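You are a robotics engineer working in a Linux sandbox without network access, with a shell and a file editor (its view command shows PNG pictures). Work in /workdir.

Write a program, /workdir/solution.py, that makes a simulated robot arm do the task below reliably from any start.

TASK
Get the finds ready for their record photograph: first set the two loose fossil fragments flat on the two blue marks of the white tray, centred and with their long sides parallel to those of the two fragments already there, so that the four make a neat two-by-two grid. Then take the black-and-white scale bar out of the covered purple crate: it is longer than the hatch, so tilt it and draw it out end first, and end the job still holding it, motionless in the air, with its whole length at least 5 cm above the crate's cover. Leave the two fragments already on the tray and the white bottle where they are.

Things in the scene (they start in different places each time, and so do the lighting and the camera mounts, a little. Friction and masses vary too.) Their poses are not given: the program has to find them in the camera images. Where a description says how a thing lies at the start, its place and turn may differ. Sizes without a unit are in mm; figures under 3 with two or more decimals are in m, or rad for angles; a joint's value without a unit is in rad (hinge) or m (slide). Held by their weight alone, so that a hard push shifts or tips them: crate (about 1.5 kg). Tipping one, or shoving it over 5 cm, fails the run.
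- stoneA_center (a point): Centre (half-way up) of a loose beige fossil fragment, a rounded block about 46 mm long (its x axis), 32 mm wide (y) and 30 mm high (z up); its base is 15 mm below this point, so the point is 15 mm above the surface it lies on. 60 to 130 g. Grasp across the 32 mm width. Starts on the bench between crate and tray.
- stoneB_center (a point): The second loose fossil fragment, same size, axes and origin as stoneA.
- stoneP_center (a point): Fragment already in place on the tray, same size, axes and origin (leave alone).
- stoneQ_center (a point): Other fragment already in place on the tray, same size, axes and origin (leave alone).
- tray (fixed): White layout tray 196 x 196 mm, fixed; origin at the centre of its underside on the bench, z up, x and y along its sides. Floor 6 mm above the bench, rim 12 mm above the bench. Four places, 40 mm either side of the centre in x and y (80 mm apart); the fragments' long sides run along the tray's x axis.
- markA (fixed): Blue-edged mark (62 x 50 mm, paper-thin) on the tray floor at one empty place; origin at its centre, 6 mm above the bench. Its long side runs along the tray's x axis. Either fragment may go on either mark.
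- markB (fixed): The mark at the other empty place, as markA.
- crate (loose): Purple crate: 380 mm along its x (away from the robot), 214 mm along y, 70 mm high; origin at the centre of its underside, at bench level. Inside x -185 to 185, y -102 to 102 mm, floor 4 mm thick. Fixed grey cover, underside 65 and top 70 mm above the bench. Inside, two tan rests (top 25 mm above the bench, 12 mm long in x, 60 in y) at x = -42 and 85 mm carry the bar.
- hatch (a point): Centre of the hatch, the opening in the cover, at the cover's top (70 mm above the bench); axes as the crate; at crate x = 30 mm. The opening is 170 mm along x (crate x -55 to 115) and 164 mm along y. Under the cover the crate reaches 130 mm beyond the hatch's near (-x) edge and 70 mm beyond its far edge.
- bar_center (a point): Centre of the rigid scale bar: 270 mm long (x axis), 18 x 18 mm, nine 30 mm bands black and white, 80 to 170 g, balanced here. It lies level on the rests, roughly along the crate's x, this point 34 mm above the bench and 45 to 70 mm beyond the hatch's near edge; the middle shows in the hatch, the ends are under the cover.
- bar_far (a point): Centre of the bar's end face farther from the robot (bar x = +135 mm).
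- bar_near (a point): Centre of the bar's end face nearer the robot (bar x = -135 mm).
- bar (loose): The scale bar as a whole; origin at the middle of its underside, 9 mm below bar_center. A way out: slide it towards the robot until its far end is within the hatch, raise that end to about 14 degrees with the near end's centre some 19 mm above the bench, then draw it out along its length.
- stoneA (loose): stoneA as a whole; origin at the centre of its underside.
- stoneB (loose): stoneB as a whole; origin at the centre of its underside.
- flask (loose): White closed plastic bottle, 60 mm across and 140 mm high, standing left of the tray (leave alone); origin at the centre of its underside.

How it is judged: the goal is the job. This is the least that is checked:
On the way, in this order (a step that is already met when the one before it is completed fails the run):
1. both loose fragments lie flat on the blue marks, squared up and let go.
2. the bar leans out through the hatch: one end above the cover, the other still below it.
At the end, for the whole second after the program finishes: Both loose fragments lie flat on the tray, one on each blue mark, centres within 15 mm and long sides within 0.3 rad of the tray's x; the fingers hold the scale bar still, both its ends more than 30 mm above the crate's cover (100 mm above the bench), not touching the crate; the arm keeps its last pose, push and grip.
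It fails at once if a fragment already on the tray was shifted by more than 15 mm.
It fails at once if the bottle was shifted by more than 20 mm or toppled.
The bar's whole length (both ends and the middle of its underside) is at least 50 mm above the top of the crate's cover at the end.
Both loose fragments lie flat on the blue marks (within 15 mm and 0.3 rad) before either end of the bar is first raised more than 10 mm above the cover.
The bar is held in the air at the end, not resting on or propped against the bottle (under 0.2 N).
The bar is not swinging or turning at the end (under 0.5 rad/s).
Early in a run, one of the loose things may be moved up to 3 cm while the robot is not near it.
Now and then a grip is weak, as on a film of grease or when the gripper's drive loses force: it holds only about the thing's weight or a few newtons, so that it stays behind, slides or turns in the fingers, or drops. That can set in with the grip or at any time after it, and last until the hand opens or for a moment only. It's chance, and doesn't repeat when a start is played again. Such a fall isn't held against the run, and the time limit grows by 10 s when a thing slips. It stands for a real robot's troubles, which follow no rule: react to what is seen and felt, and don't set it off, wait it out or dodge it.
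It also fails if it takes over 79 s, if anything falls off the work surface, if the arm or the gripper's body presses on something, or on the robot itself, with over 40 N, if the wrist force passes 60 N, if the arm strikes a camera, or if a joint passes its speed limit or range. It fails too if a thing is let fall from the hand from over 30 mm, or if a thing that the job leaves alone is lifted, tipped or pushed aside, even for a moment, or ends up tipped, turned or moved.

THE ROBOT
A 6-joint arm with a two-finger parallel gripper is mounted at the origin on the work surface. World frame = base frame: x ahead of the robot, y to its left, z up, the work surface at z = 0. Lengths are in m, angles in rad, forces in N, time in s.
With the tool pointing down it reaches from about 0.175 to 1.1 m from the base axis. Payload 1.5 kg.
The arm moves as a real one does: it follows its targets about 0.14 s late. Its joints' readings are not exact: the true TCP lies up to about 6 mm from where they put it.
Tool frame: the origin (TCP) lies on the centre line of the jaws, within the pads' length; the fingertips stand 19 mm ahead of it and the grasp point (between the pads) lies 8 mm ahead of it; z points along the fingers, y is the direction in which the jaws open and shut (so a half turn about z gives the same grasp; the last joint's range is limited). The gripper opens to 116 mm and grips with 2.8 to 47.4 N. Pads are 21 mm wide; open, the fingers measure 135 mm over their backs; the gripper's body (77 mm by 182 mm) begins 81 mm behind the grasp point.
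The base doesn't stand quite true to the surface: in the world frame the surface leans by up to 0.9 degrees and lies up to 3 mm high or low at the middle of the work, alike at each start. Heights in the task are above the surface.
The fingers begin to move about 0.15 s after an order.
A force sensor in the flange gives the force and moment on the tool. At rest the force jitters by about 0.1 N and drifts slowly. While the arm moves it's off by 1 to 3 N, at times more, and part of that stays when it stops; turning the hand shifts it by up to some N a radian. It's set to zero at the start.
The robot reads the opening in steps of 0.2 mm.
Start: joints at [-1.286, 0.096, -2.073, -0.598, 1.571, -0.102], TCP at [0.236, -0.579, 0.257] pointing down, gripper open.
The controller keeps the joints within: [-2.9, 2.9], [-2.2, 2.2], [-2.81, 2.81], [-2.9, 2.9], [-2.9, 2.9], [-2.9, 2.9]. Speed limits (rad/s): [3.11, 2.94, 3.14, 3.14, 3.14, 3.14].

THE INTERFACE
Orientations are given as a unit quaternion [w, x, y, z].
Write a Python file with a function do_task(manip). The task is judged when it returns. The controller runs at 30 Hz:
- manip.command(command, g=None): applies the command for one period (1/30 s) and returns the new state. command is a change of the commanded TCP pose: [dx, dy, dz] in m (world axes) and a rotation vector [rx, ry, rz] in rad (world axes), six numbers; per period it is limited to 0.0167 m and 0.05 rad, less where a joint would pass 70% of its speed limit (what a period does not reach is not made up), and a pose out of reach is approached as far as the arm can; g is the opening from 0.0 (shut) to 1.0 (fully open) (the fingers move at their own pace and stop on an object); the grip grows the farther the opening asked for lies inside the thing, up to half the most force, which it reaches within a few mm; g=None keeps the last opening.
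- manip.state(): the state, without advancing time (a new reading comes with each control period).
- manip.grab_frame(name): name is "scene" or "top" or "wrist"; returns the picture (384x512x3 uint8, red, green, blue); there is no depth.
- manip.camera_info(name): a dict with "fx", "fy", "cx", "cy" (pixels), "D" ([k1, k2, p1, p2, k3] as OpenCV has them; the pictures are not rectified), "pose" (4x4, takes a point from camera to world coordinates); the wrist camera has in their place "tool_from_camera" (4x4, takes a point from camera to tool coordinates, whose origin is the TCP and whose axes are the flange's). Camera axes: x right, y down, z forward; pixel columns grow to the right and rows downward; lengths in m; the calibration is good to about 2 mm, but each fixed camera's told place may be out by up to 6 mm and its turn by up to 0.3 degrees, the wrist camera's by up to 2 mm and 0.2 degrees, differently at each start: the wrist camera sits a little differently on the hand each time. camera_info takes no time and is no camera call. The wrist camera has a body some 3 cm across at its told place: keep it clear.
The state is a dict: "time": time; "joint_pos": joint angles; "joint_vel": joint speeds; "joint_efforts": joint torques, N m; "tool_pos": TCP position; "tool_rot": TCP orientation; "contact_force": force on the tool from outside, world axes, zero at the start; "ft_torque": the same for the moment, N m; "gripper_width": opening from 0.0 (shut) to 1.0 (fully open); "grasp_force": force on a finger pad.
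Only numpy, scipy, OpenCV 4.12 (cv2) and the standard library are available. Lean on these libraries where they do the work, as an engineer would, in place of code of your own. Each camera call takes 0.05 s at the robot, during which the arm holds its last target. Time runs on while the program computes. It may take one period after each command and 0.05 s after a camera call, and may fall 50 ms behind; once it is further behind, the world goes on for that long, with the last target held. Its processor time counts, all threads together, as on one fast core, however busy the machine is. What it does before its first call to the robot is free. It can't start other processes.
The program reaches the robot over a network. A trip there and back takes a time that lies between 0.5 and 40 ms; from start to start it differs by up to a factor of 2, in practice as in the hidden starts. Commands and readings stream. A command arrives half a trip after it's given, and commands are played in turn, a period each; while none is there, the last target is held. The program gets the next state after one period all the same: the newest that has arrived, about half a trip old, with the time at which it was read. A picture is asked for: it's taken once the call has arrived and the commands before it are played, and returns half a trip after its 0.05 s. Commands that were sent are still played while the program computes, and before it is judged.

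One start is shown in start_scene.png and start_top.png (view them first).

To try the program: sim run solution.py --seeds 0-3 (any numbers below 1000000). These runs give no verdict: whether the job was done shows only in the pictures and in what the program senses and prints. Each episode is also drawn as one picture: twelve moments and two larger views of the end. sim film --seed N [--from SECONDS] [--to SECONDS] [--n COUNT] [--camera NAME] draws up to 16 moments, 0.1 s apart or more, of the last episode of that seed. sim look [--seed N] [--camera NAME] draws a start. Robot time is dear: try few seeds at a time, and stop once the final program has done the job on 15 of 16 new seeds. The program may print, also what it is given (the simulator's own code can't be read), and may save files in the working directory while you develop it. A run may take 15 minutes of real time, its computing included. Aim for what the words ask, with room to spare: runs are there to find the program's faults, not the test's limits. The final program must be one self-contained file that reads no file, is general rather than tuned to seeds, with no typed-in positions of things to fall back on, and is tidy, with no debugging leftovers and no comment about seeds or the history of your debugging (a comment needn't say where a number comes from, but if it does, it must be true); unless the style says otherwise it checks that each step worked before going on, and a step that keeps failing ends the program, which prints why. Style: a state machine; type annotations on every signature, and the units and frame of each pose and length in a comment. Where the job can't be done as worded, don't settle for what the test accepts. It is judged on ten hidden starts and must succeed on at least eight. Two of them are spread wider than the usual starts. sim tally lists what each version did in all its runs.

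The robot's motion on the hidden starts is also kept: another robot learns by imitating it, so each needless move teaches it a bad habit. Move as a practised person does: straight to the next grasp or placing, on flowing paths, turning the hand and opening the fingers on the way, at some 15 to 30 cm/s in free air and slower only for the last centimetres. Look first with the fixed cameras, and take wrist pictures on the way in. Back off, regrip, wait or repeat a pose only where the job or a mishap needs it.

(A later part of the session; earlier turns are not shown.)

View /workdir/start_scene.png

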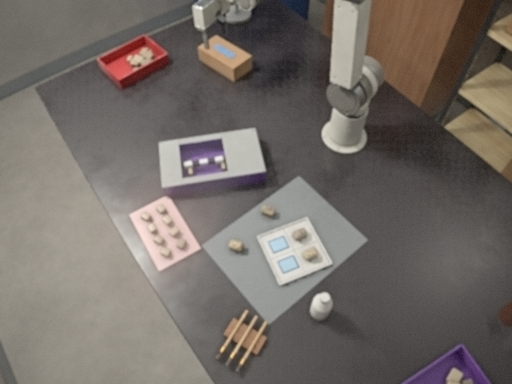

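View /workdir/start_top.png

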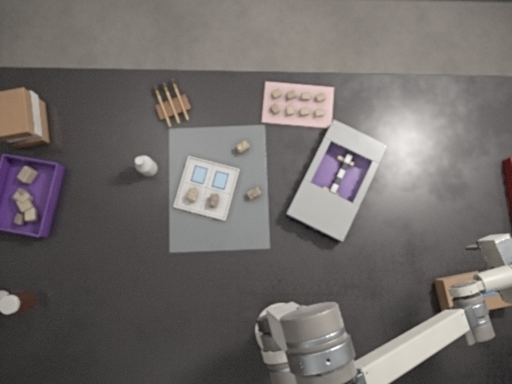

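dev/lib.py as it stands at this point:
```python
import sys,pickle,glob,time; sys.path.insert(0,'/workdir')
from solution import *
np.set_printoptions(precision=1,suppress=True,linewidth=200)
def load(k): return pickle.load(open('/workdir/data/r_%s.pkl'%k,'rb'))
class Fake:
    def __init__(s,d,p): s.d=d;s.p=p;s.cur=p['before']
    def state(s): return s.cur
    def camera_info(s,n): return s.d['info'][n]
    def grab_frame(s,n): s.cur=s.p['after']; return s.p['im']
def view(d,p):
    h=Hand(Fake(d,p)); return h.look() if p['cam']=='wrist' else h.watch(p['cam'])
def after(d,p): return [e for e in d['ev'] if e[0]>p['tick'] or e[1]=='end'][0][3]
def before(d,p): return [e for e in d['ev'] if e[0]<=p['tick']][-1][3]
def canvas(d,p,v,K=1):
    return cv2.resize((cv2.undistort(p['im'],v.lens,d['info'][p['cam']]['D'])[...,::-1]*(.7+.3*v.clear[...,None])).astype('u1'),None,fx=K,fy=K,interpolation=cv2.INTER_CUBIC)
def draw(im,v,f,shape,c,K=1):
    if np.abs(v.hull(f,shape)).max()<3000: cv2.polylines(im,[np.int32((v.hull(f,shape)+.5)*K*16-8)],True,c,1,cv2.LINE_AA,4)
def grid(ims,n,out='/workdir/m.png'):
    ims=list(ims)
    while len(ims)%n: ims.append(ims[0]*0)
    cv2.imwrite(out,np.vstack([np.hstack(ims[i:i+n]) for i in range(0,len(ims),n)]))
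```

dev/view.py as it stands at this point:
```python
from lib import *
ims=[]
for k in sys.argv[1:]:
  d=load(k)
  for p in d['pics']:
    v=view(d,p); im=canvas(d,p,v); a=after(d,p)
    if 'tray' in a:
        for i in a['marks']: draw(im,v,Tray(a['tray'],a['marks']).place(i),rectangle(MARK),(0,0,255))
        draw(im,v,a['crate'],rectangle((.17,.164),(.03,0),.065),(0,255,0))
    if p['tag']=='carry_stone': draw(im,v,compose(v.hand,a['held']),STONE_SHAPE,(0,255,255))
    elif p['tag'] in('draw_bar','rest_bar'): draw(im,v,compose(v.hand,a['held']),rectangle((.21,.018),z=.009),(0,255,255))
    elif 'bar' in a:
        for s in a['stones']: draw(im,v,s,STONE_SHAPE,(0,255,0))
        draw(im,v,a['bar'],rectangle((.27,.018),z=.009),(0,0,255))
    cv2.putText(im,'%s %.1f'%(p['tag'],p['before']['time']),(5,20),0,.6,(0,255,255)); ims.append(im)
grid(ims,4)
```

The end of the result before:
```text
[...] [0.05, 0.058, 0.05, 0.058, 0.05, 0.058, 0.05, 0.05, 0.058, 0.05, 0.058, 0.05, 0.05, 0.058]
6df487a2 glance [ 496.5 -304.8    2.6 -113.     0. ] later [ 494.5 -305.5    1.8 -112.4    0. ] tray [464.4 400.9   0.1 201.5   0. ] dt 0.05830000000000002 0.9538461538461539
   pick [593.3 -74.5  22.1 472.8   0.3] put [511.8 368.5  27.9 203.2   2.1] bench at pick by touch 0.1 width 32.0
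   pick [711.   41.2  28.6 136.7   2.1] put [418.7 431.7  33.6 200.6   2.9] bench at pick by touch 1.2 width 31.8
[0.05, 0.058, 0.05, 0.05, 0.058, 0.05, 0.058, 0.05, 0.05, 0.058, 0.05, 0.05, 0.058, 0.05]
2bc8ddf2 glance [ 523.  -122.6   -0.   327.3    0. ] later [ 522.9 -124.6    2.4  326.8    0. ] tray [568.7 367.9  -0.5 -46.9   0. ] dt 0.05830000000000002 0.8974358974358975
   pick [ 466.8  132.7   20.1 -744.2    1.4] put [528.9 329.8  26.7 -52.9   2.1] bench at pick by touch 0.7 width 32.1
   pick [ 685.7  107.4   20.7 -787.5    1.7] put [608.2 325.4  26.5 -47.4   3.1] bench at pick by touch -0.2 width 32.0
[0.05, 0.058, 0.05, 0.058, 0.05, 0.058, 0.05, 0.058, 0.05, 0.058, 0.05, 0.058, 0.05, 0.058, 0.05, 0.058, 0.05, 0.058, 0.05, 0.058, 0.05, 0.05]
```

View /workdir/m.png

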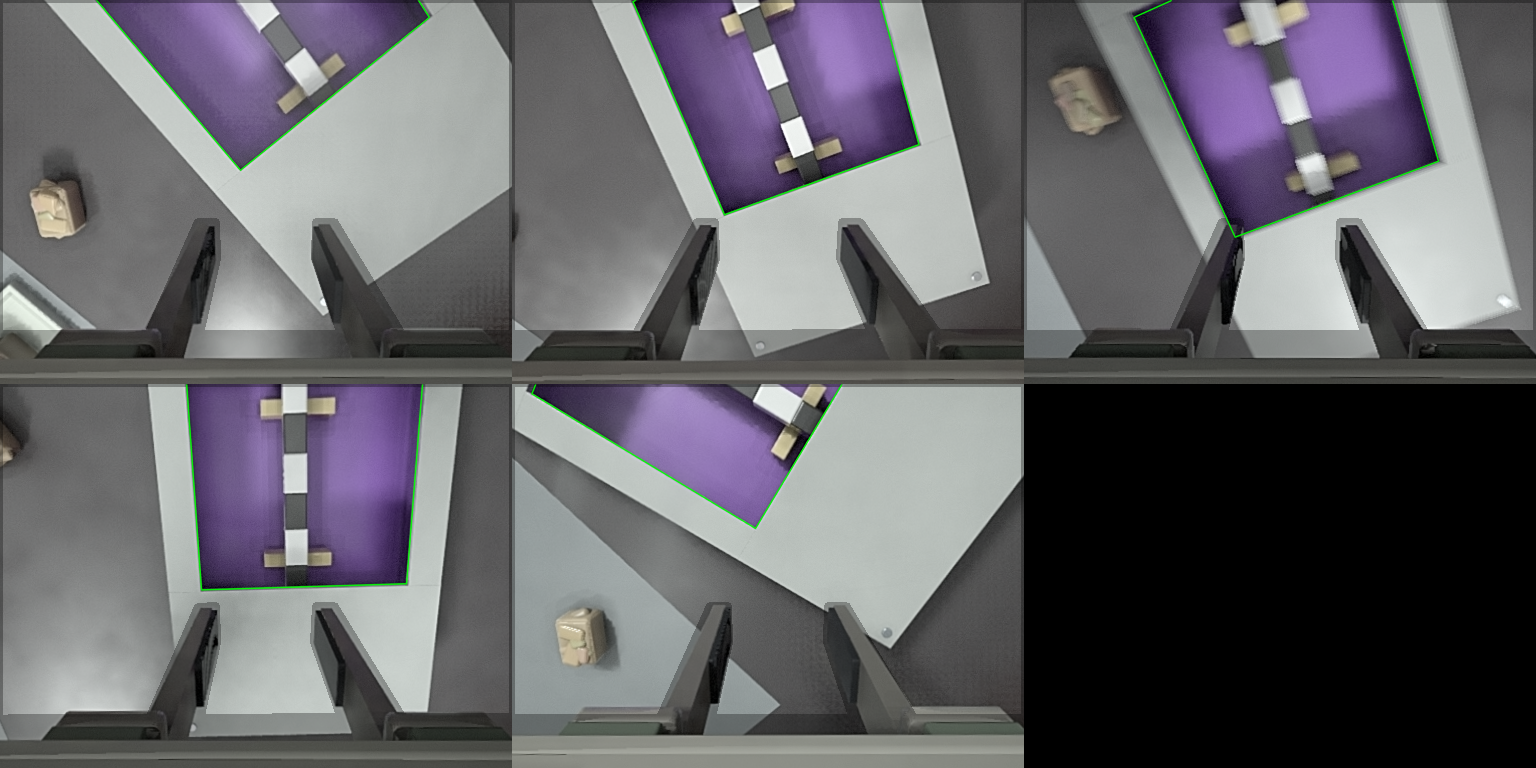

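```bash
cd /workdir; cat > dev/timing.py <<'E'
from lib import *
for k in sys.argv[1:]:
    d=load(k); P=d['pics']
    for i,p in enumerate(P[:-1]):
        vel=(p['before']['tool_pos']-d['log'][p['tick']-2][2]['tool_pos'])*30 if p['tick']>2 else None
        if p['tag']=='carry_stone' and P[i+1]['tag']=='release_stone':
            a=after(d,p); v=view(d,P[i+1])
            f,s=fit_tray(v,Tray(a['tray'],a['marks']),pose(.004,.004,.002,.02),(6,3,2)); e=a['tray']-f
            print(k,'tray  moving-still',e[:4]*1e3,'%.2f'%s,'vel',vel*1e3,'ms %.1f'%(1e3*e[:3]@vel/(vel@vel)), 'dt %.3f'%(p['after']['time']-p['before']['time']))
        if p['tag']=='reach_bar' and P[i+1]['tag']=='draw_bar':
            a=after(d,p); v=view(d,P[i+1])
            f,s=fit_crate(v,a['crate'],pose(.005,.005,.005,.02),(8,3,2)); e=a['crate']-f
            print(k,'crate moving-slow ',e[:4]*1e3,'%.2f'%s,'vel',vel*1e3,'ms %.1f'%(1e3*e[:3]@vel/(vel@vel)))
E
python3 dev/timing.py 7478b23b c63bb72d e100c000 6df487a2 2bc8ddf2; python3 dev/view.py e100c000 c63bb72d
```

View /workdir/m.png

```text
7478b23b tray  moving-still [ 0.   0.5 -0.1  0.1] 0.89 vel [-79.5 231.8  -1.4] ms 1.7 dt 0.050
7478b23b tray  moving-still [-0.8  0.2 -0.5 -1.5] 0.90 vel [-238.4   36.9   -8.4] ms 3.4 dt 0.050
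7478b23b crate moving-slow  [ 0.3 -0.2  1.1  1.6] 0.85 vel [  53.7 -177.6 -123.4] ms -1.6
c63bb72d tray  moving-still [-0.2  0.4 -0.7  2.8] 0.81 vel [-35.6 244.5  -8.3] ms 1.6 dt 0.050
c63bb72d tray  moving-still [-0.9  2.1 -1.7  3.6] 0.63 vel [-91.2 230.1  -4.5] ms 9.2 dt 0.058
c63bb72d crate moving-slow  [-0.5 -1.5 -1.2 -1.8] 0.93 vel [  10.2 -196.4 -111.9] ms 8.1
e100c000 tray  moving-still [ 0.7  2.1 -0.5  1. ] 0.88 vel [ 28.7 246.3  -5.1] ms 8.8 dt 0.050
e100c000 tray  moving-still [ 1.8 -2.1 -1.8 -2.1] 0.77 vel [112.7   7.6  -0.1] ms 14.3 dt 0.058
e100c000 crate moving-slow  [ 2.5 -4.3 -1.6  7.9] 0.76 vel [  -9.3 -199.3 -107.5] ms 19.7
6df487a2 tray  moving-still [0.4 0.2 0.1 2.5] 0.90 vel [-39.4 241.4  -7.6] ms 0.5 dt 0.058
6df487a2 tray  moving-still [-0.3 -0.  -1.4 -0.5] 0.79 vel [-156.4  190.    -0.2] ms 0.7 dt 0.050
6df487a2 crate moving-slow  [-1.8 -0.7 -0.1  5.9] 0.91 vel [  21.9 -193.9 -113.9] ms 2.2
2bc8ddf2 tray  moving-still [0.5 0.4 0.8 1.5] 0.93 vel [ 67.  237.6  -7.1] ms 2.2 dt 0.050
2bc8ddf2 tray  moving-still [-0.3  0.4 -0.6  6.1] 0.92 vel [-94.1 229.9   0.1] ms 2.1 dt 0.050
2bc8ddf2 crate moving-slow  [-1.4 -0.7  0.6 -3.7] 0.89 vel [ -31.8 -190.9 -111.9] ms 2.3
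2bc8ddf2 crate moving-slow  [-0.8 -0.3  0.5  2.4] 0.93 vel [ 4.3  8.2 -5.8] ms -76.2
2bc8ddf2 crate moving-slow  [-0.9 -0.4  1.  -2.3] 0.94 vel [ 3.7  5.6 -6.6] ms -137.0
2bc8ddf2 crate moving-slow  [-0.9 -0.2  0.9  0.3] 0.96 vel [-1.2  3.6 -1.6] ms -72.4
2bc8ddf2 crate moving-slow  [-0.5 -0.2  1.1 -0.2] 0.96 vel [1.3 5.1 0.1] ms -53.5
2bc8ddf2 crate moving-slow  [-0.8 -0.4  1.3  1.7] 0.94 vel [-0.1  1.8  0.1] ms -132.4
```

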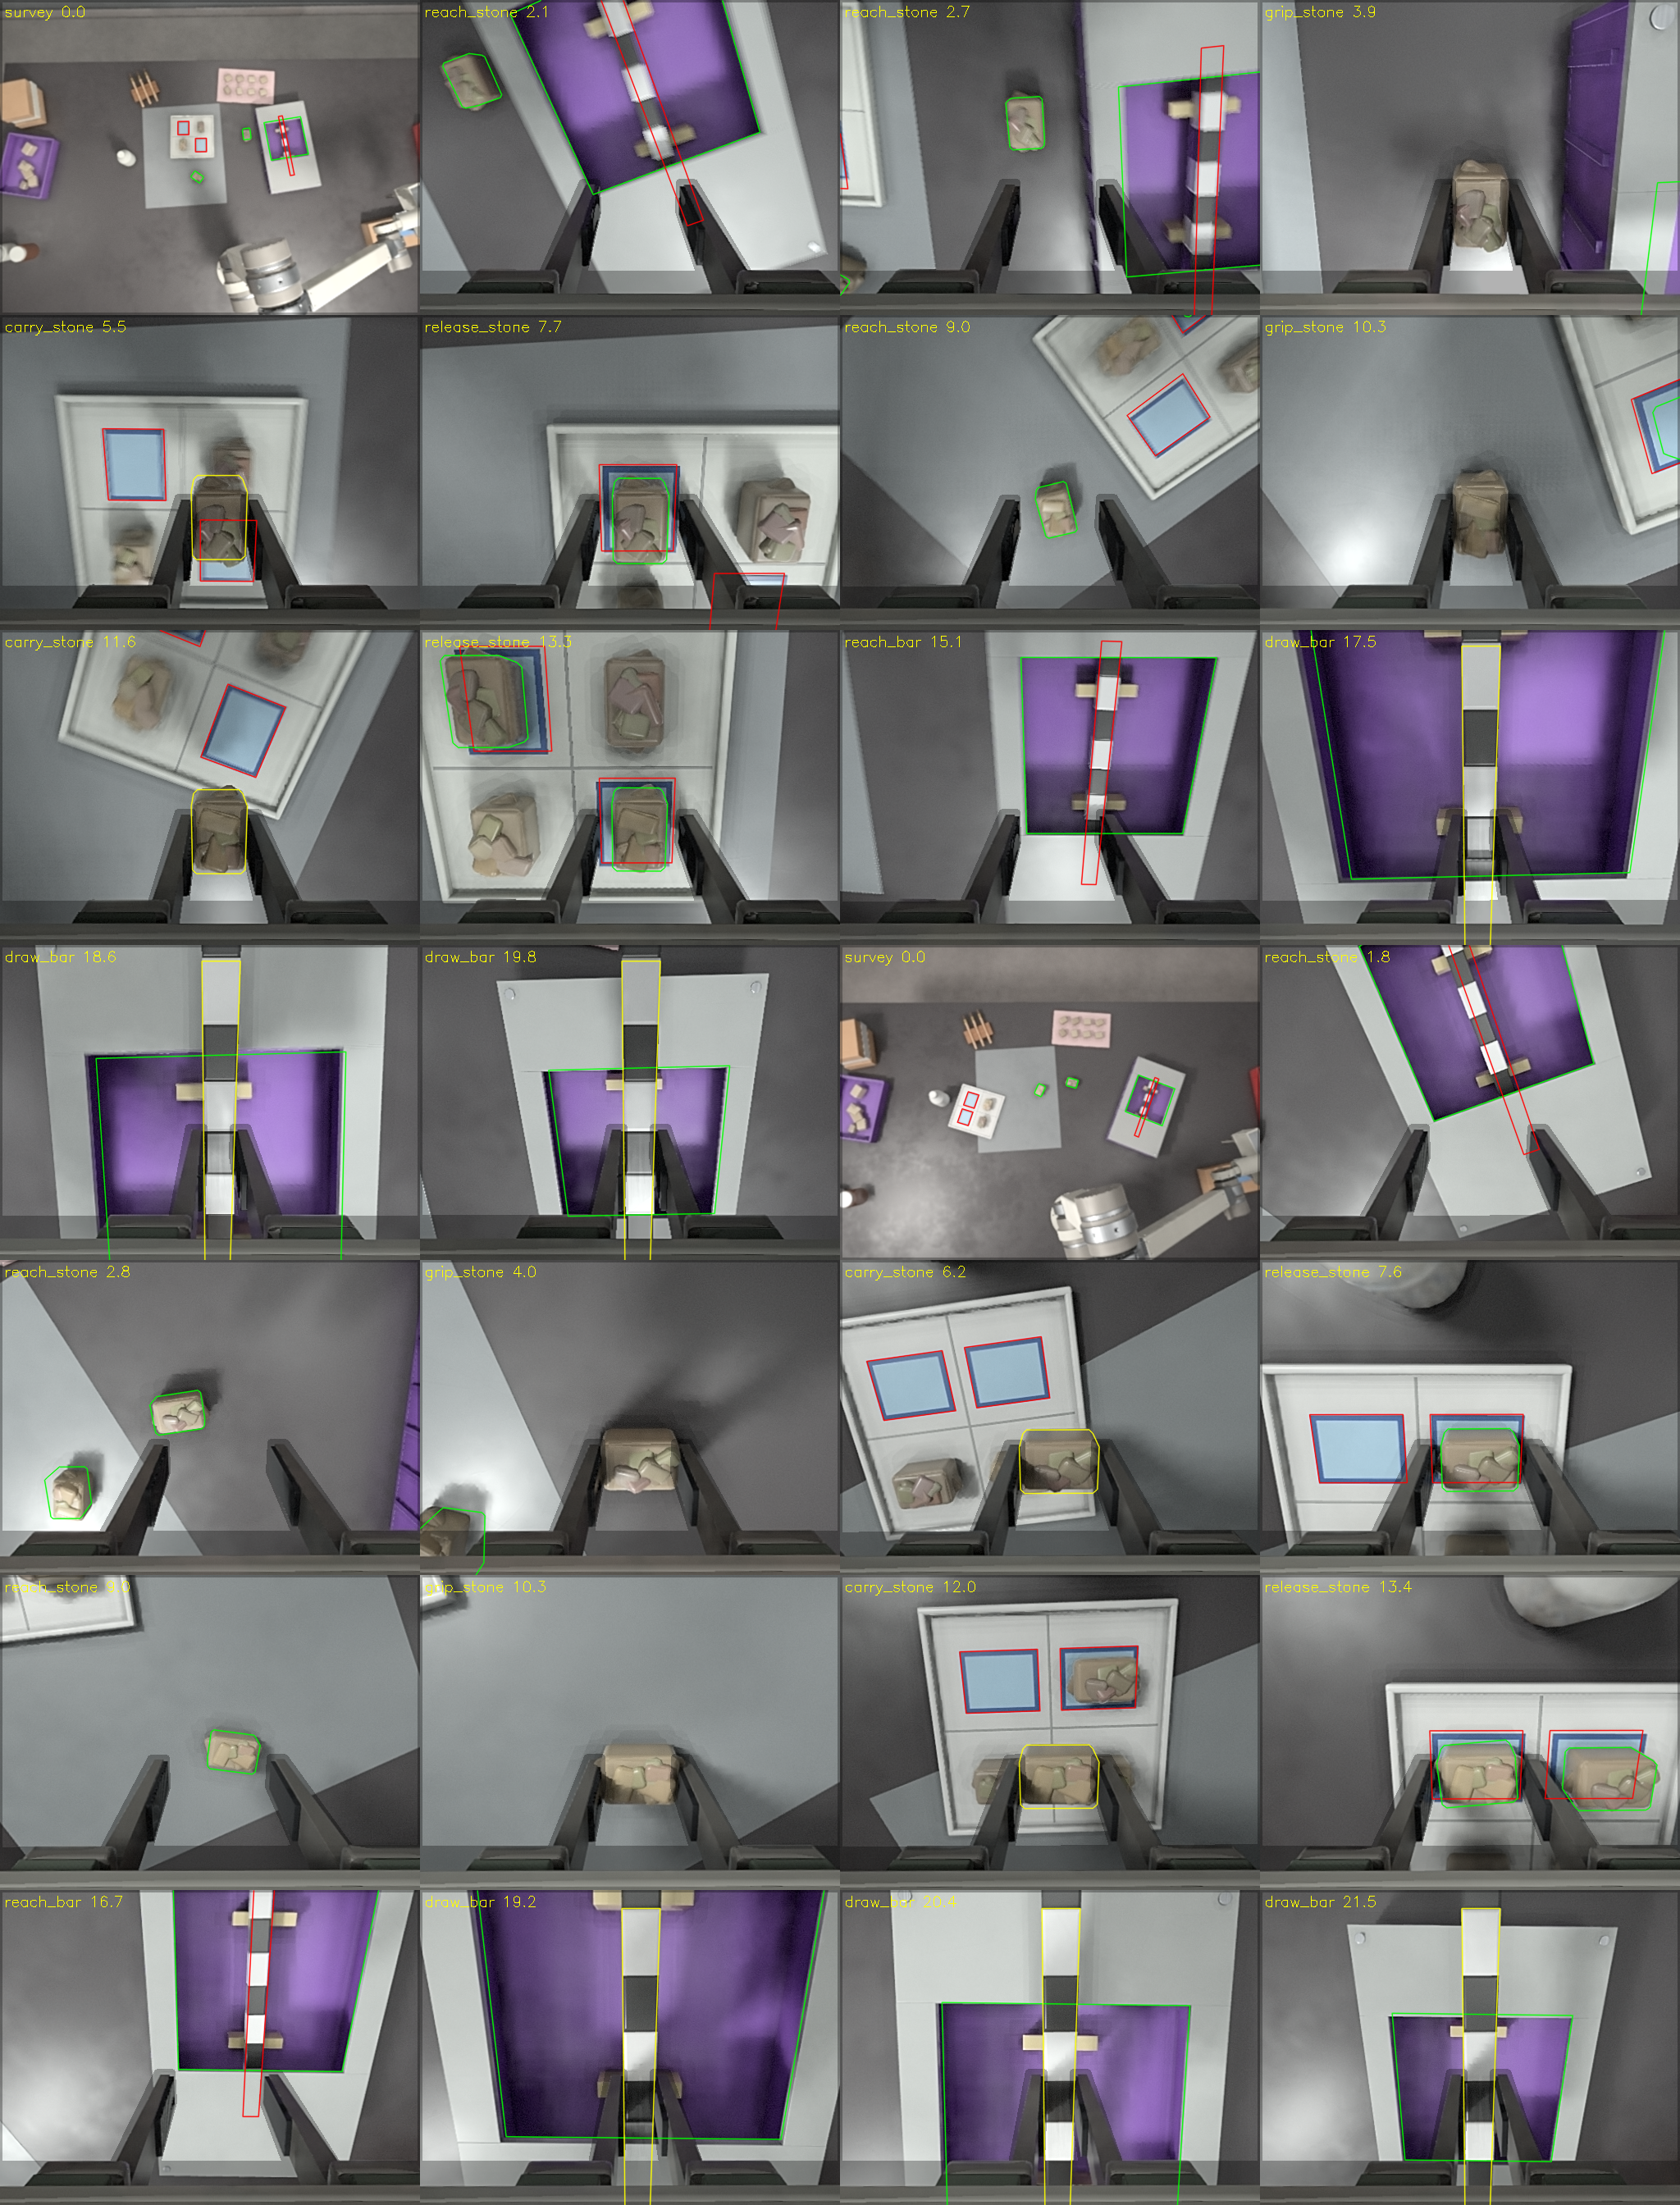

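```bash
cd /workdir; cat > dev/plot.py <<'E'
from lib import *
rows=[]
for k in sys.argv[1:]:
    d=load(k); t=np.array([l[2]['time'] for l in d['log']]); H=np.array([pose_of(BENCH_FROM_BASE@tool_transform(l[2])@TOOL_FROM_HAND) for l in d['log']])
    sp=np.linalg.norm(np.diff(H[:,:3],axis=0),axis=1)/np.maximum(np.diff(t),1e-3); W=1900; sx=W/max(24,t[-1])
    im=np.full((330,W,3),255,'u1')
    for y in (0,.1,.2,.3): cv2.line(im,(0,int(320-y*1000)),(W,int(320-y*1000)),(220,220,220))
    pl=lambda x,y,c:cv2.polylines(im,[np.int32(np.c_[x*sx,320-y*1000])],False,c,1,cv2.LINE_AA)
    pl(t[1:],sp,(0,0,0)); pl(t,H[:,2],(255,0,0)); pl(t,np.array([l[2]['gripper_width']*.116 for l in d['log']]),(0,160,0)); pl(t[1:],np.abs(np.diff(H[:,3]))/np.maximum(np.diff(t),1e-3)/10,(200,0,200))
    pl(t,np.array([l[2]['contact_force'][2]/200+.2 for l in d['log']]),(0,140,255))
    for p in d['pics']: cv2.circle(im,(int(p['before']['time']*sx),12),3,(0,0,255),-1)
    for e in d['ev']: cv2.putText(im,e[1][:7],(int(e[2]*sx),30+10*(e[0]%3)),0,.35,(0,0,0))
    im2=np.full((300,W,3),255,'u1'); cv2.polylines(im2,[np.int32(np.c_[600-H[:,1]*1000,290-H[:,2]*1000])],False,(0,0,0),1,cv2.LINE_AA)
    cv2.polylines(im2,[np.int32(np.c_[1550-H[:,1]*500,390-H[:,0]*500])],False,(0,0,0),1,cv2.LINE_AA)
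    rows+=[im,im2]
cv2.imwrite('/workdir/m.png',np.vstack(rows))
E
python3 dev/plot.py 6df487a2 e100c000
```

View /workdir/m.png

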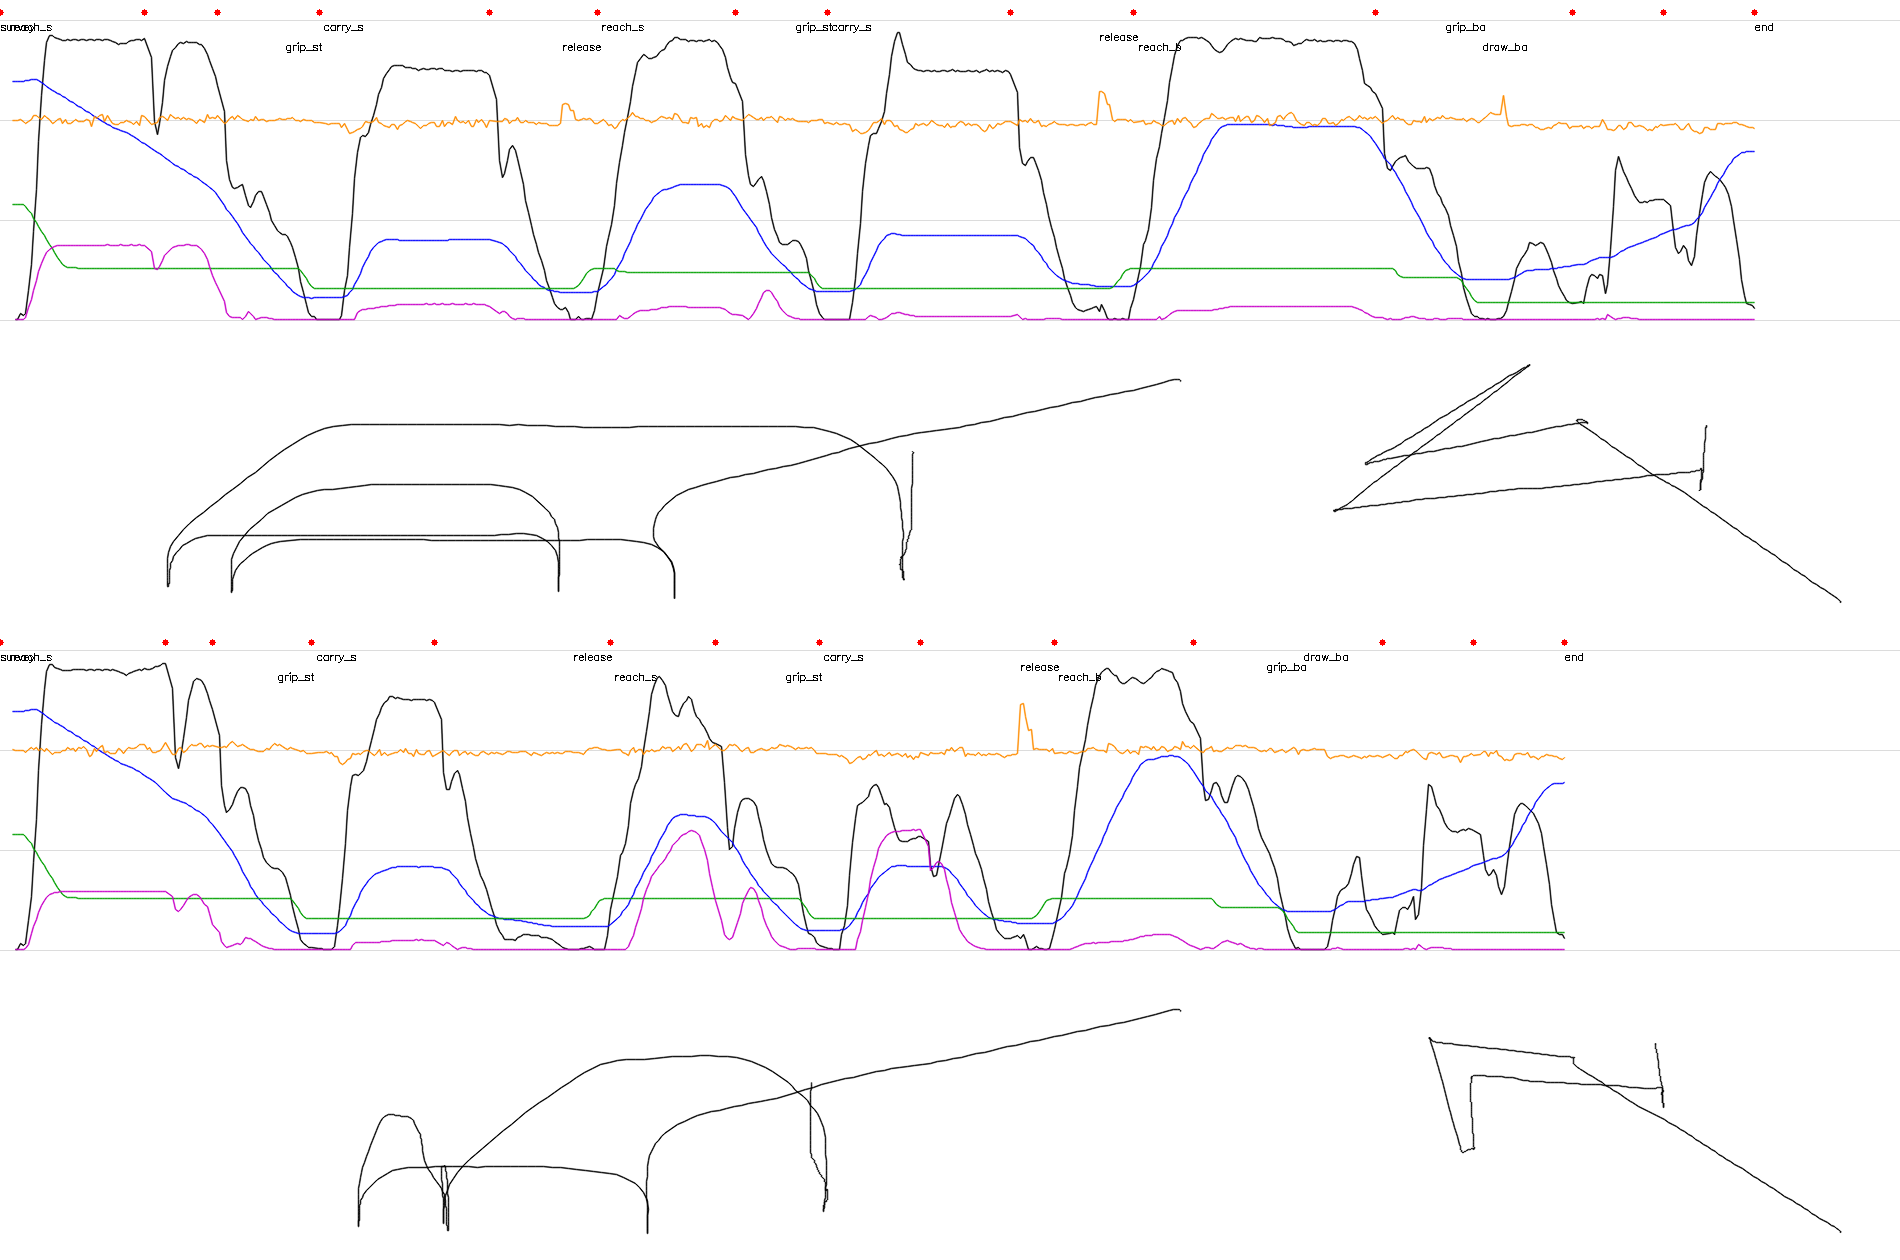

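```bash
cd /workdir; cat > dev/clear.py <<'E'
from lib import *
RECTS={'near':(-.19,-.055,.065,.07),'far':(.115,.19,.065,.07),'floor':(-.19,.19,0,.004),'r1':(-.048,-.036,0,.025),'r2':(.079,.091,0,.025),'wall':(-.19,-.185,0,.07)}
def edge(x0,x1,z0,z1): 
    return around(np.array([[x0,0,z0],[x1,0,z0],[x1,0,z1],[x0,0,z1]]),.0005)[0]
BARP=edge(-.135,.135,-.009,.009); FIN=edge(-.0105,.0105,-.011,.08)
def dist(P,r):
    b=np.abs(P[:,[0,2]]-[(r[0]+r[1])/2,(r[2]+r[3])/2])-[(r[1]-r[0])/2,(r[3]-r[2])/2]
    return (np.linalg.norm(np.maximum(b,0),axis=1)+np.minimum(b.max(1),0)).min()*1e3
if __name__=='__main__':
  for k in sys.argv[1:]:
    verbose=k.endswith('v'); d=load(k[:8]); i=[j for j,e in enumerate(d['ev']) if e[1]=='draw_bar'][-1]; e=d['ev'][i]; cr=e[3]['crate']; held=e[3]['held']
    rows=[]
    for c,g,s in d['log'][e[0]:]:
        h=relative(cr,pose_of(BENCH_FROM_BASE@tool_transform(s)@TOOL_FROM_HAND)); b=compose(h,held)
        r=[dist(carry(b,BARP),R) for R in RECTS.values()]+[dist(carry(h,FIN),RECTS[n]) for n in('near','far','r1')]
        rows.append(r)
        if verbose: print('%.2f'%s['time'],b[[0,2,4]]*1e3,np.array(r),s['contact_force'])
    rows=np.array(rows); print(k,dict(zip([*RECTS,'f-near','f-far','f-r1'],rows.min(0).round(1).tolist())),'rests after 0.8s',rows[24:,3:5].min(0),'end',b*1e3)
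E
python3 dev/clear.py 7478b23b c63bb72d e100c000 6df487a2v
```

```text
7478b23b {'near': 5.9, 'far': 10.8, 'floor': 10.8, 'r1': -1.2, 'r2': -1.7, 'wall': 14.6, 'f-near': 7.8, 'f-far': 23.5, 'f-r1': 13.4} rests after 0.8s [10.4 12. ] end [ 92.3  -2.9 162.2  -8.3   0. ]
c63bb72d {'near': 5.5, 'far': 10.9, 'floor': 10.9, 'r1': -0.1, 'r2': -2.8, 'wall': 16.3, 'f-near': 10.6, 'f-far': 23.2, 'f-r1': 15.1} rests after 0.8s [10.5 10.6] end [ 92.3   5.6 162.3  13.4  -0.5]
e100c000 {'near': 6.1, 'far': 10.5, 'floor': 10.6, 'r1': -0.5, 'r2': 0.1, 'wall': 14.2, 'f-near': 7.8, 'f-far': 23.5, 'f-r1': 13.4} rests after 0.8s [10.6 13.9] end [ 92.    3.1 162.6 -25.3  -0.2]
18.76 [  4.1  33.9 -11.3] [20.6 23.4 19.4  0.3 -1.1 54.  52.1 94.9 29.2] [-1.1  1.7  0.4]
18.79 [  4.1  33.9 -11.2] [20.6 23.4 19.4  0.3 -1.1 54.  52.1 94.9 29.2] [-1.6  1.9  1. ]
18.82 [  4.1  33.9 -11.1] [20.6 23.4 19.4  0.3 -1.1 54.1 52.1 94.8 29.3] [-1.6  1.8  1.5]
18.86 [  4.2  33.9 -11. ] [20.7 23.3 19.4  0.3 -1.1 54.1 52.1 94.8 29.3] [-1.3  1.8  1.4]
18.89 [  4.2  33.9 -11. ] [20.6 23.3 19.4  0.3 -1.1 54.1 52.1 94.8 29.3] [-1.2  1.7  1.1]
18.93 [  4.1  33.9 -11. ] [20.7 23.4 19.4  0.3 -1.1 54.1 52.1 94.9 29.2] [-1.2  1.7  1. ]
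18.96 [  4.1  33.9 -11. ] [20.7 23.3 19.4  0.3 -1.1 54.  52.1 94.9 29.2] [-0.9  1.4  1. ]
18.99 [  4.   33.8 -11. ] [20.7 23.4 19.4  0.3 -1.1 53.9 52.  95.  29.1] [-0.2  1.4  4.9]
19.02 [  3.7  33.9 -11.2] [20.6 23.4 19.4  0.3 -1.1 53.6 51.7 95.3 28.8] [-0.7  1.   0.7]
19.06 [  3.2  34.2 -11. ] [20.3 23.  19.7  0.6 -0.8 53.1 51.1 95.8 28.4] [-0.8  1.1 -1.1]
19.09 [ 2.6 34.9 -9.9] [19.8 22.2 20.6  1.3  0.  52.5 50.4 96.6 27.9] [-0.8  1.4 -1.3]
19.12 [ 1.9 36.  -8.4] [18.8 20.9 21.9  2.4  1.3 51.8 49.5 97.5 27.5] [-1.3  1.8 -1.2]
19.16 [ 1.  37.5 -6.6] [17.6 19.2 23.6  3.8  2.9 51.  48.4 98.6 27. ] [-1.   1.4 -1.1]
19.19 [-0.1 39.1 -4.8] [ 16.3  17.5  25.4   5.3   4.6  49.9  47.1 100.   26.5] [-0.4  0.9 -1. ]
19.23 [-1.5 40.6 -3.3] [ 15.   15.8  27.1   6.7   6.3  48.5  45.5 101.6  25.8] [-0.9  1.4 -0.8]
19.26 [-3.3 41.8 -2.5] [ 13.9  14.5  28.5   7.9   7.6  46.7  43.6 103.6  24.7] [-0.4  1.1 -1. ]
19.29 [-5.5 42.7 -2.3] [ 13.   13.6  29.4   8.7   8.4  44.5  41.3 105.9  23.3] [-0.4  1.3 -1.1]
19.32 [-8.  43.2 -2.7] [ 12.5  13.2  29.8   9.3   8.9  42.   38.7 108.5  21.6] [-0.6  1.4 -0.9]
19.36 [-10.6  43.6  -2.6] [ 12.1  12.8  30.2   9.6   9.3  39.4  36.1 111.   19.9] [-0.8  1.6 -0.9]
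19.39 [-13.   43.9  -1.9] [ 11.9  12.4  30.6   9.9   9.7  36.9  33.6 113.6  18.4] [-0.9  1.8 -1.4]
19.43 [-15.5  44.1  -1.1] [ 11.8  12.1  30.9  10.1  10.   34.4  31.1 116.1  17. ] [-1.   1.6 -1.5]
19.46 [-18.1  44.2  -0.6] [ 11.7  11.9  31.1  10.2  10.1  31.9  28.5 118.7  15.8] [-1.   1.2 -1.9]
19.49 [-20.7  44.3   0.1] [ 11.7  11.8  31.2  10.3  10.3  29.3  26.  121.2  14.8] [-1.   1.3 -1.8]
19.52 [-23.1  44.3   1.5] [ 11.7  12.   31.1  10.3  10.5  26.9  23.6 123.7  14.3] [-0.8  1.7 -1.7]
19.56 [-25.2  44.5   4.1] [ 11.6  12.4  31.   10.4  10.9  24.8  21.4 126.   14.2] [-1.1  1.4 -1.6]
19.59 [-27.1  44.8   8.3] [ 11.5  12.7  30.6  10.6  11.6  22.8  19.4 128.   14.2] [-1.5  1.3 -1.7]
19.62 [-28.7  45.1  14.2] [ 11.3  13.   30.2  10.8  12.6  21.2  17.7 129.9  14.3] [-1.   1.3 -1.2]
19.66 [-30.   45.4  22.1] [ 11.1  13.   29.5  11.   13.8  19.9  16.2 131.5  14.5] [-0.5  0.9 -0.9]
19.69 [-31.   45.8  31.7] [ 10.9  13.   28.6  11.3  15.3  18.8  15.  132.9  14.8] [-0.8  1.6 -0.6]
19.73 [-31.8  46.2  42.9] [ 10.8  13.1  27.5  11.5  17.   17.9  14.  134.2  15.1] [-1.1  1.1 -0.7]
19.76 [-32.4  46.6  55.6] [ 10.6  13.3  26.2  11.7  18.8  17.3  13.1 135.2  15.4] [-1.3  1.3 -0.7]
19.79 [-32.9  47.   69.5] [ 10.4  13.8  24.7  11.9  20.8  16.9  12.4 136.1  15.8] [-0.7  1.4 -0.7]
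19.82 [-33.2  47.4  84.2] [ 10.3  14.2  23.2  12.1  22.8  16.5  11.8 136.9  16.1] [-1.2  1.8 -1.8]
19.86 [-33.5  47.8  99.5] [ 10.2  14.5  21.5  12.3  24.9  16.3  11.3 137.6  16.5] [-1.   1.6 -1.3]
19.94 [-34.4  48.8 135.1] [  9.9  15.3  17.7  12.7  29.8  15.7   9.7 139.2  17.2] [-1.6  0.9 -1.2]
19.98 [-34.9  49.  145.7] [  9.8  15.7  16.6  12.8  31.3  15.3   8.9 139.8  17.3] [-1.4  1.4 -1.1]
20.01 [-34.9  49.5 157.2] [  9.4  15.5  15.6  13.2  33.1  15.5   8.8 139.9  17.8] [-1.9  1.8 -1.7]
20.04 [-34.4  50.5 170.4] [  8.8  14.9  14.8  13.8  35.4  16.1   9.  139.5  18.6] [-1.8  1.4 -1.3]
20.07 [-33.7  51.7 184.4] [  8.   14.4  14.2  14.7  37.9  17.1   9.5 138.8  19.7] [-2.   1.5 -1.3]
20.11 [-32.8  53.  198. ] [  7.1  13.9  13.8  15.5  40.5  18.1  10.2 137.9  20.9] [-2.1  1.5 -1.7]
20.14 [-31.9  54.3 210.4] [  6.3  13.8  13.4  16.3  42.8  19.3  11.  136.8  22. ] [-1.8  1.4 -1.2]
20.18 [-30.9  55.2 220.8] [  5.8  13.9  13.   16.7  44.6  20.5  11.9 135.7  22.8] [-1.9  1.8 -1.4]
20.21 [-29.5  56.  229.1] [  5.6  13.9  12.7  17.   45.8  22.1  13.2 134.2  23.5] [-2.6  1.8 -1.3]
20.24 [-28.1  56.4 235.4] [  5.6  13.6  12.3  16.9  46.5  23.7  14.6 132.7  23.9] [-1.9  0.8  0. ]
20.27 [-27.3  56.1 238.4] [  6.2  13.2  11.6  16.3  46.3  24.5  15.3 131.9  23.5] [-2.2  2.1 -1. ]
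20.31 [-26.2  55.7 239.6] [  6.9  12.2  11.   15.6  45.8  25.6  16.3 130.9  23.1] [-3.5  1.8 -1.8]
20.34 [-23.9  55.9 241.8] [  7.3  11.2  10.9  15.2  45.6  28.   18.6 128.5  23.5] [-3.1  1.6 -1.8]
20.38 [-20.2  56.8 245.3] [  7.4  11.   11.4  15.1  45.9  31.8  22.3 124.7  25.1] [-2.6  1.8 -2.1]
20.41 [-15.5  58.4 250.1] [  7.1  12.1  12.4  15.4  46.8  36.6  27.1 119.9  28.2] [-1.4  1.8 -1.9]
20.44 [-10.4  60.3 254.5] [  6.8  13.2  13.7  15.7  47.6  41.8  32.3 114.6  32.1] [-1.5  1.7 -1. ]
20.48 [ -5.4  61.9 257.2] [  6.6  13.8  15.   15.8  48.1  46.9  37.4 109.5  36.2] [-2.2  1.2 -1. ]
20.51 [ -0.6  63.3 258.8] [  6.6  14.1  16.2  15.9  48.4  51.7  42.3 104.6  40.3] [-2.2  1.6 -1.9]
20.54 [  3.9  64.6 260.1] [  6.5  14.4  17.3  15.9  48.6  56.3  47.  100.   44.3] [-1.5  1.1 -1.4]
20.57 [  8.4  65.9 261.4] [ 6.5 14.6 18.4 15.9 48.7 60.7 51.6 95.5 48.3] [-1.4  0.9 -0.6]
20.61 [ 12.6  67.  262.4] [ 6.6 14.7 19.5 15.9 48.8 65.  55.9 91.3 52.2] [-0.7  1.2 -0.5]
20.64 [ 16.6  68.1 263.2] [ 6.6 14.8 20.4 15.8 48.9 69.  60.  87.2 55.9] [-1.7  1.3 -1.3]
20.68 [ 20.5  69.1 263.9] [ 6.7 14.8 21.3 15.7 48.8 72.9 64.  83.3 59.6] [-1.5  1.1 -1.4]
20.71 [ 24.3  70.1 264.5] [ 6.8 14.8 22.2 15.6 48.8 76.7 67.9 79.5 63.2] [-1.8  1.2 -1. ]
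20.74 [ 28.1  71.1 265.2] [ 6.9 14.8 23.1 15.5 48.8 80.6 71.8 75.7 66.8] [-2.1  1.8 -1.3]
20.77 [ 31.9  72.1 265.9] [ 7.  14.8 24.  15.4 48.8 84.4 75.7 71.9 70.5] [-2.2  1.5 -1.6]
20.81 [ 35.7  73.1 266.7] [ 7.1 14.9 25.  15.3 48.8 88.2 79.6 68.1 74.3] [-2.   2.3 -2.1]
20.84 [ 39.5  74.2 267.6] [ 7.1 15.  25.9 15.3 48.9 92.  83.5 64.3 78.1] [-1.5  1.3 -1.9]
20.88 [ 43.3  75.3 268.5] [ 7.2 15.1 26.9 15.3 49.  95.9 87.5 60.5 81.9] [-1.3  0.7 -2.1]
20.91 [ 47.2  76.4 269.5] [ 7.2 15.2 27.9 15.2 49.  99.8 91.4 56.6 85.8] [-1.8  0.9 -1.4]
20.94 [ 51.   77.5 270.5] [  7.2  15.4  28.9  15.2  49.1 103.7  95.4  52.8  89.7] [-2.2  1.5 -1.4]
20.98 [ 54.9  78.7 271.5] [  7.3  15.5  29.9  15.1  49.2 107.6  99.4  49.1  93.6] [-1.8  1.3 -0.8]
21.01 [ 58.7  79.8 272.6] [  7.3  15.6  31.   15.1  49.3 111.4 103.3  45.4  97.5] [-2.5  1.2 -1.2]
21.10 [ 68.8  82.9 275.8] [  7.4  16.   33.7  15.   49.5 121.6 113.7  36.1 107.8] [-1.5  1.8 -0.8]
21.13 [ 71.6  83.9 276.9] [  7.4  16.2  34.5  15.   49.7 124.4 116.6  33.6 110.7] [-1.5  1.2 -0.9]
21.17 [ 73.9  84.6 277.1] [  7.4  16.3  35.1  15.   49.7 126.7 119.   31.6 113.1] [-1.7  1.2 -0.7]
21.20 [ 76.   85.1 276.3] [  7.4  16.2  35.8  15.1  49.7 128.8 121.2  29.8 115.3] [-1.6  1.1 -1.2]
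21.23 [ 78.1  85.8 274.4] [  7.1  16.1  36.6  15.7  49.7 130.9 123.4  28.1 117.4] [-2.1  1.2 -2. ]
21.27 [ 80.4  86.7 271.6] [  6.7  16.3  37.9  16.9  50.  133.1 125.8  26.5 119.9] [-2.1  1.8 -1.9]
21.30 [ 82.5  87.6 266.5] [  6.8  16.5  39.5  18.5  50.5 135.1 128.1  25.1 122.2] [-2.1  1.3 -1.1]
21.33 [ 84.3  88.3 258.7] [  7.3  16.6  41.2  20.2  50.9 136.7 130.   24.  124.1] [-2.1  1.5 -0.8]
21.37 [ 85.8  89.4 248.5] [  7.8  17.   43.6  22.6  51.7 137.8 131.5  23.4 125.8] [-2.   1.3 -2. ]
21.40 [ 86.8  91.1 236.7] [  8.6  18.2  46.8  25.8  53.5 138.6 132.8  23.7 127.5] [-1.9  1.2 -2.4]
21.43 [ 87.7  93.8 224. ] [  9.4  20.3  51.1  30.1  56.1 139.2 133.9  24.9 129.5] [-1.8  1.3 -2.4]
21.47 [ 88.4  97.2 210.5] [ 11.   23.2  56.3  35.3  59.7 139.8 135.   27.1 131.8] [-1.3  1.6 -2.6]
21.50 [ 89.1 101.3 196.5] [ 12.4  26.8  62.3  41.3  63.9 140.7 136.3  30.1 134.5] [-1.8  2.  -2.6]
21.53 [ 89.7 105.9 182.2] [ 13.8  30.9  68.7  47.7  68.6 141.7 137.7  33.7 137.4] [-1.5  2.3 -1.5]
21.57 [ 90.1 110.7 167.4] [ 16.6  35.2  75.4  54.4  73.6 143.1 139.2  37.7 140.4] [-1.7  1.4 -1.6]
21.60 [ 90.6 115.6 152.4] [ 21.4  39.7  82.3  61.3  78.8 144.3 140.8  42.  143.6] [-1.4  1.3 -1.8]
21.63 [ 90.9 120.4 136.9] [ 27.   44.2  89.2  68.2  83.9 145.2 142.5  46.4 146.8] [-1.7  1.  -1.9]
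21.67 [ 91.1 125.2 121.1] [ 33.   48.7  96.   75.   89.  146.3 144.3  50.8 150. ] [-2.2  1.1 -1.8]
21.70 [ 91.3 129.9 105.1] [ 39.3  53.1 102.9  81.9  94.1 147.7 146.1  55.2 153.1] [-1.2  1.1 -0.7]
21.73 [ 91.4 134.6  89.3] [ 45.6  57.4 109.6  88.6  99.  149.4 148.   59.5 156.3] [-0.8  1.2 -0.7]
21.77 [ 91.6 139.1  74. ] [ 51.9  61.6 116.2  95.2 103.9 151.4 150.   63.8 159.6] [-1.5  1.3 -1. ]
21.80 [ 91.9 143.5  59.8] [ 58.   65.8 122.5 101.5 108.5 153.6 152.2  67.9 162.8] [-0.4  1.3 -0.8]
21.83 [ 92.3 147.7  47. ] [ 63.8  69.6 128.3 107.3 112.9 156.  154.4  71.8 166. ] [-1.   1.  -0.7]
21.87 [ 92.7 151.4  35.9] [ 69.   73.2 133.6 112.6 116.9 158.4 156.6  75.4 169. ] [-1.4  1.5 -0.7]
21.90 [ 93.1 154.7  26.9] [ 73.4  76.3 138.1 117.1 120.3 160.7 158.6  78.5 171.7] [-1.1  1.8 -0.6]
21.93 [ 93.5 157.4  19.7] [ 77.1  78.8 141.7 120.7 123.1 162.7 160.3  81.  174. ] [-1.2  1.2 -0.4]
21.97 [ 93.7 159.4  14.1] [ 79.8  80.7 144.5 123.5 125.2 164.1 161.6  82.9 175.6] [-1.1  1.1 -1. ]
22.00 [ 93.8 160.7   9.7] [ 81.7  81.9 146.4 125.4 126.6 165.1 162.3  84.1 176.6] [-1.1  1.2 -0.9]
22.03 [ 93.6 161.5   6.3] [ 82.9  82.7 147.7 126.7 127.4 165.5 162.6  84.9 177.1] [-0.8  1.2 -1.1]
22.07 [ 93.2 161.9   3.6] [ 83.6  83.  148.4 127.4 127.9 165.5 162.5  85.4 177.2] [-1.1  1.5 -1.3]
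22.10 [ 92.7 162.1   1.6] [ 83.9  83.1 148.9 127.9 128.1 165.3 162.2  85.6 177. ] [-1.2  1.2 -1.4]
22.13 [ 92.3 162.2   0. ] [ 84.2  83.2 149.2 128.2 128.2 165.1 161.9  85.8 176.8] [-1.4  1.2 -1.5]
22.17 [ 92.  162.5  -0.7] [ 84.5  83.4 149.4 128.6 128.5 165.  161.8  86.1 176.8] [-1.3  1.1 -1.6]
6df487a2v {'near': 5.6, 'far': 11.0, 'floor': 10.9, 'r1': 0.3, 'r2': -1.1, 'wall': 15.3, 'f-near': 8.8, 'f-far': 23.4, 'f-r1': 14.2} rests after 0.8s [10.4 10.9] end [ 92.    3.2 162.5   8.6  -0.7]
```

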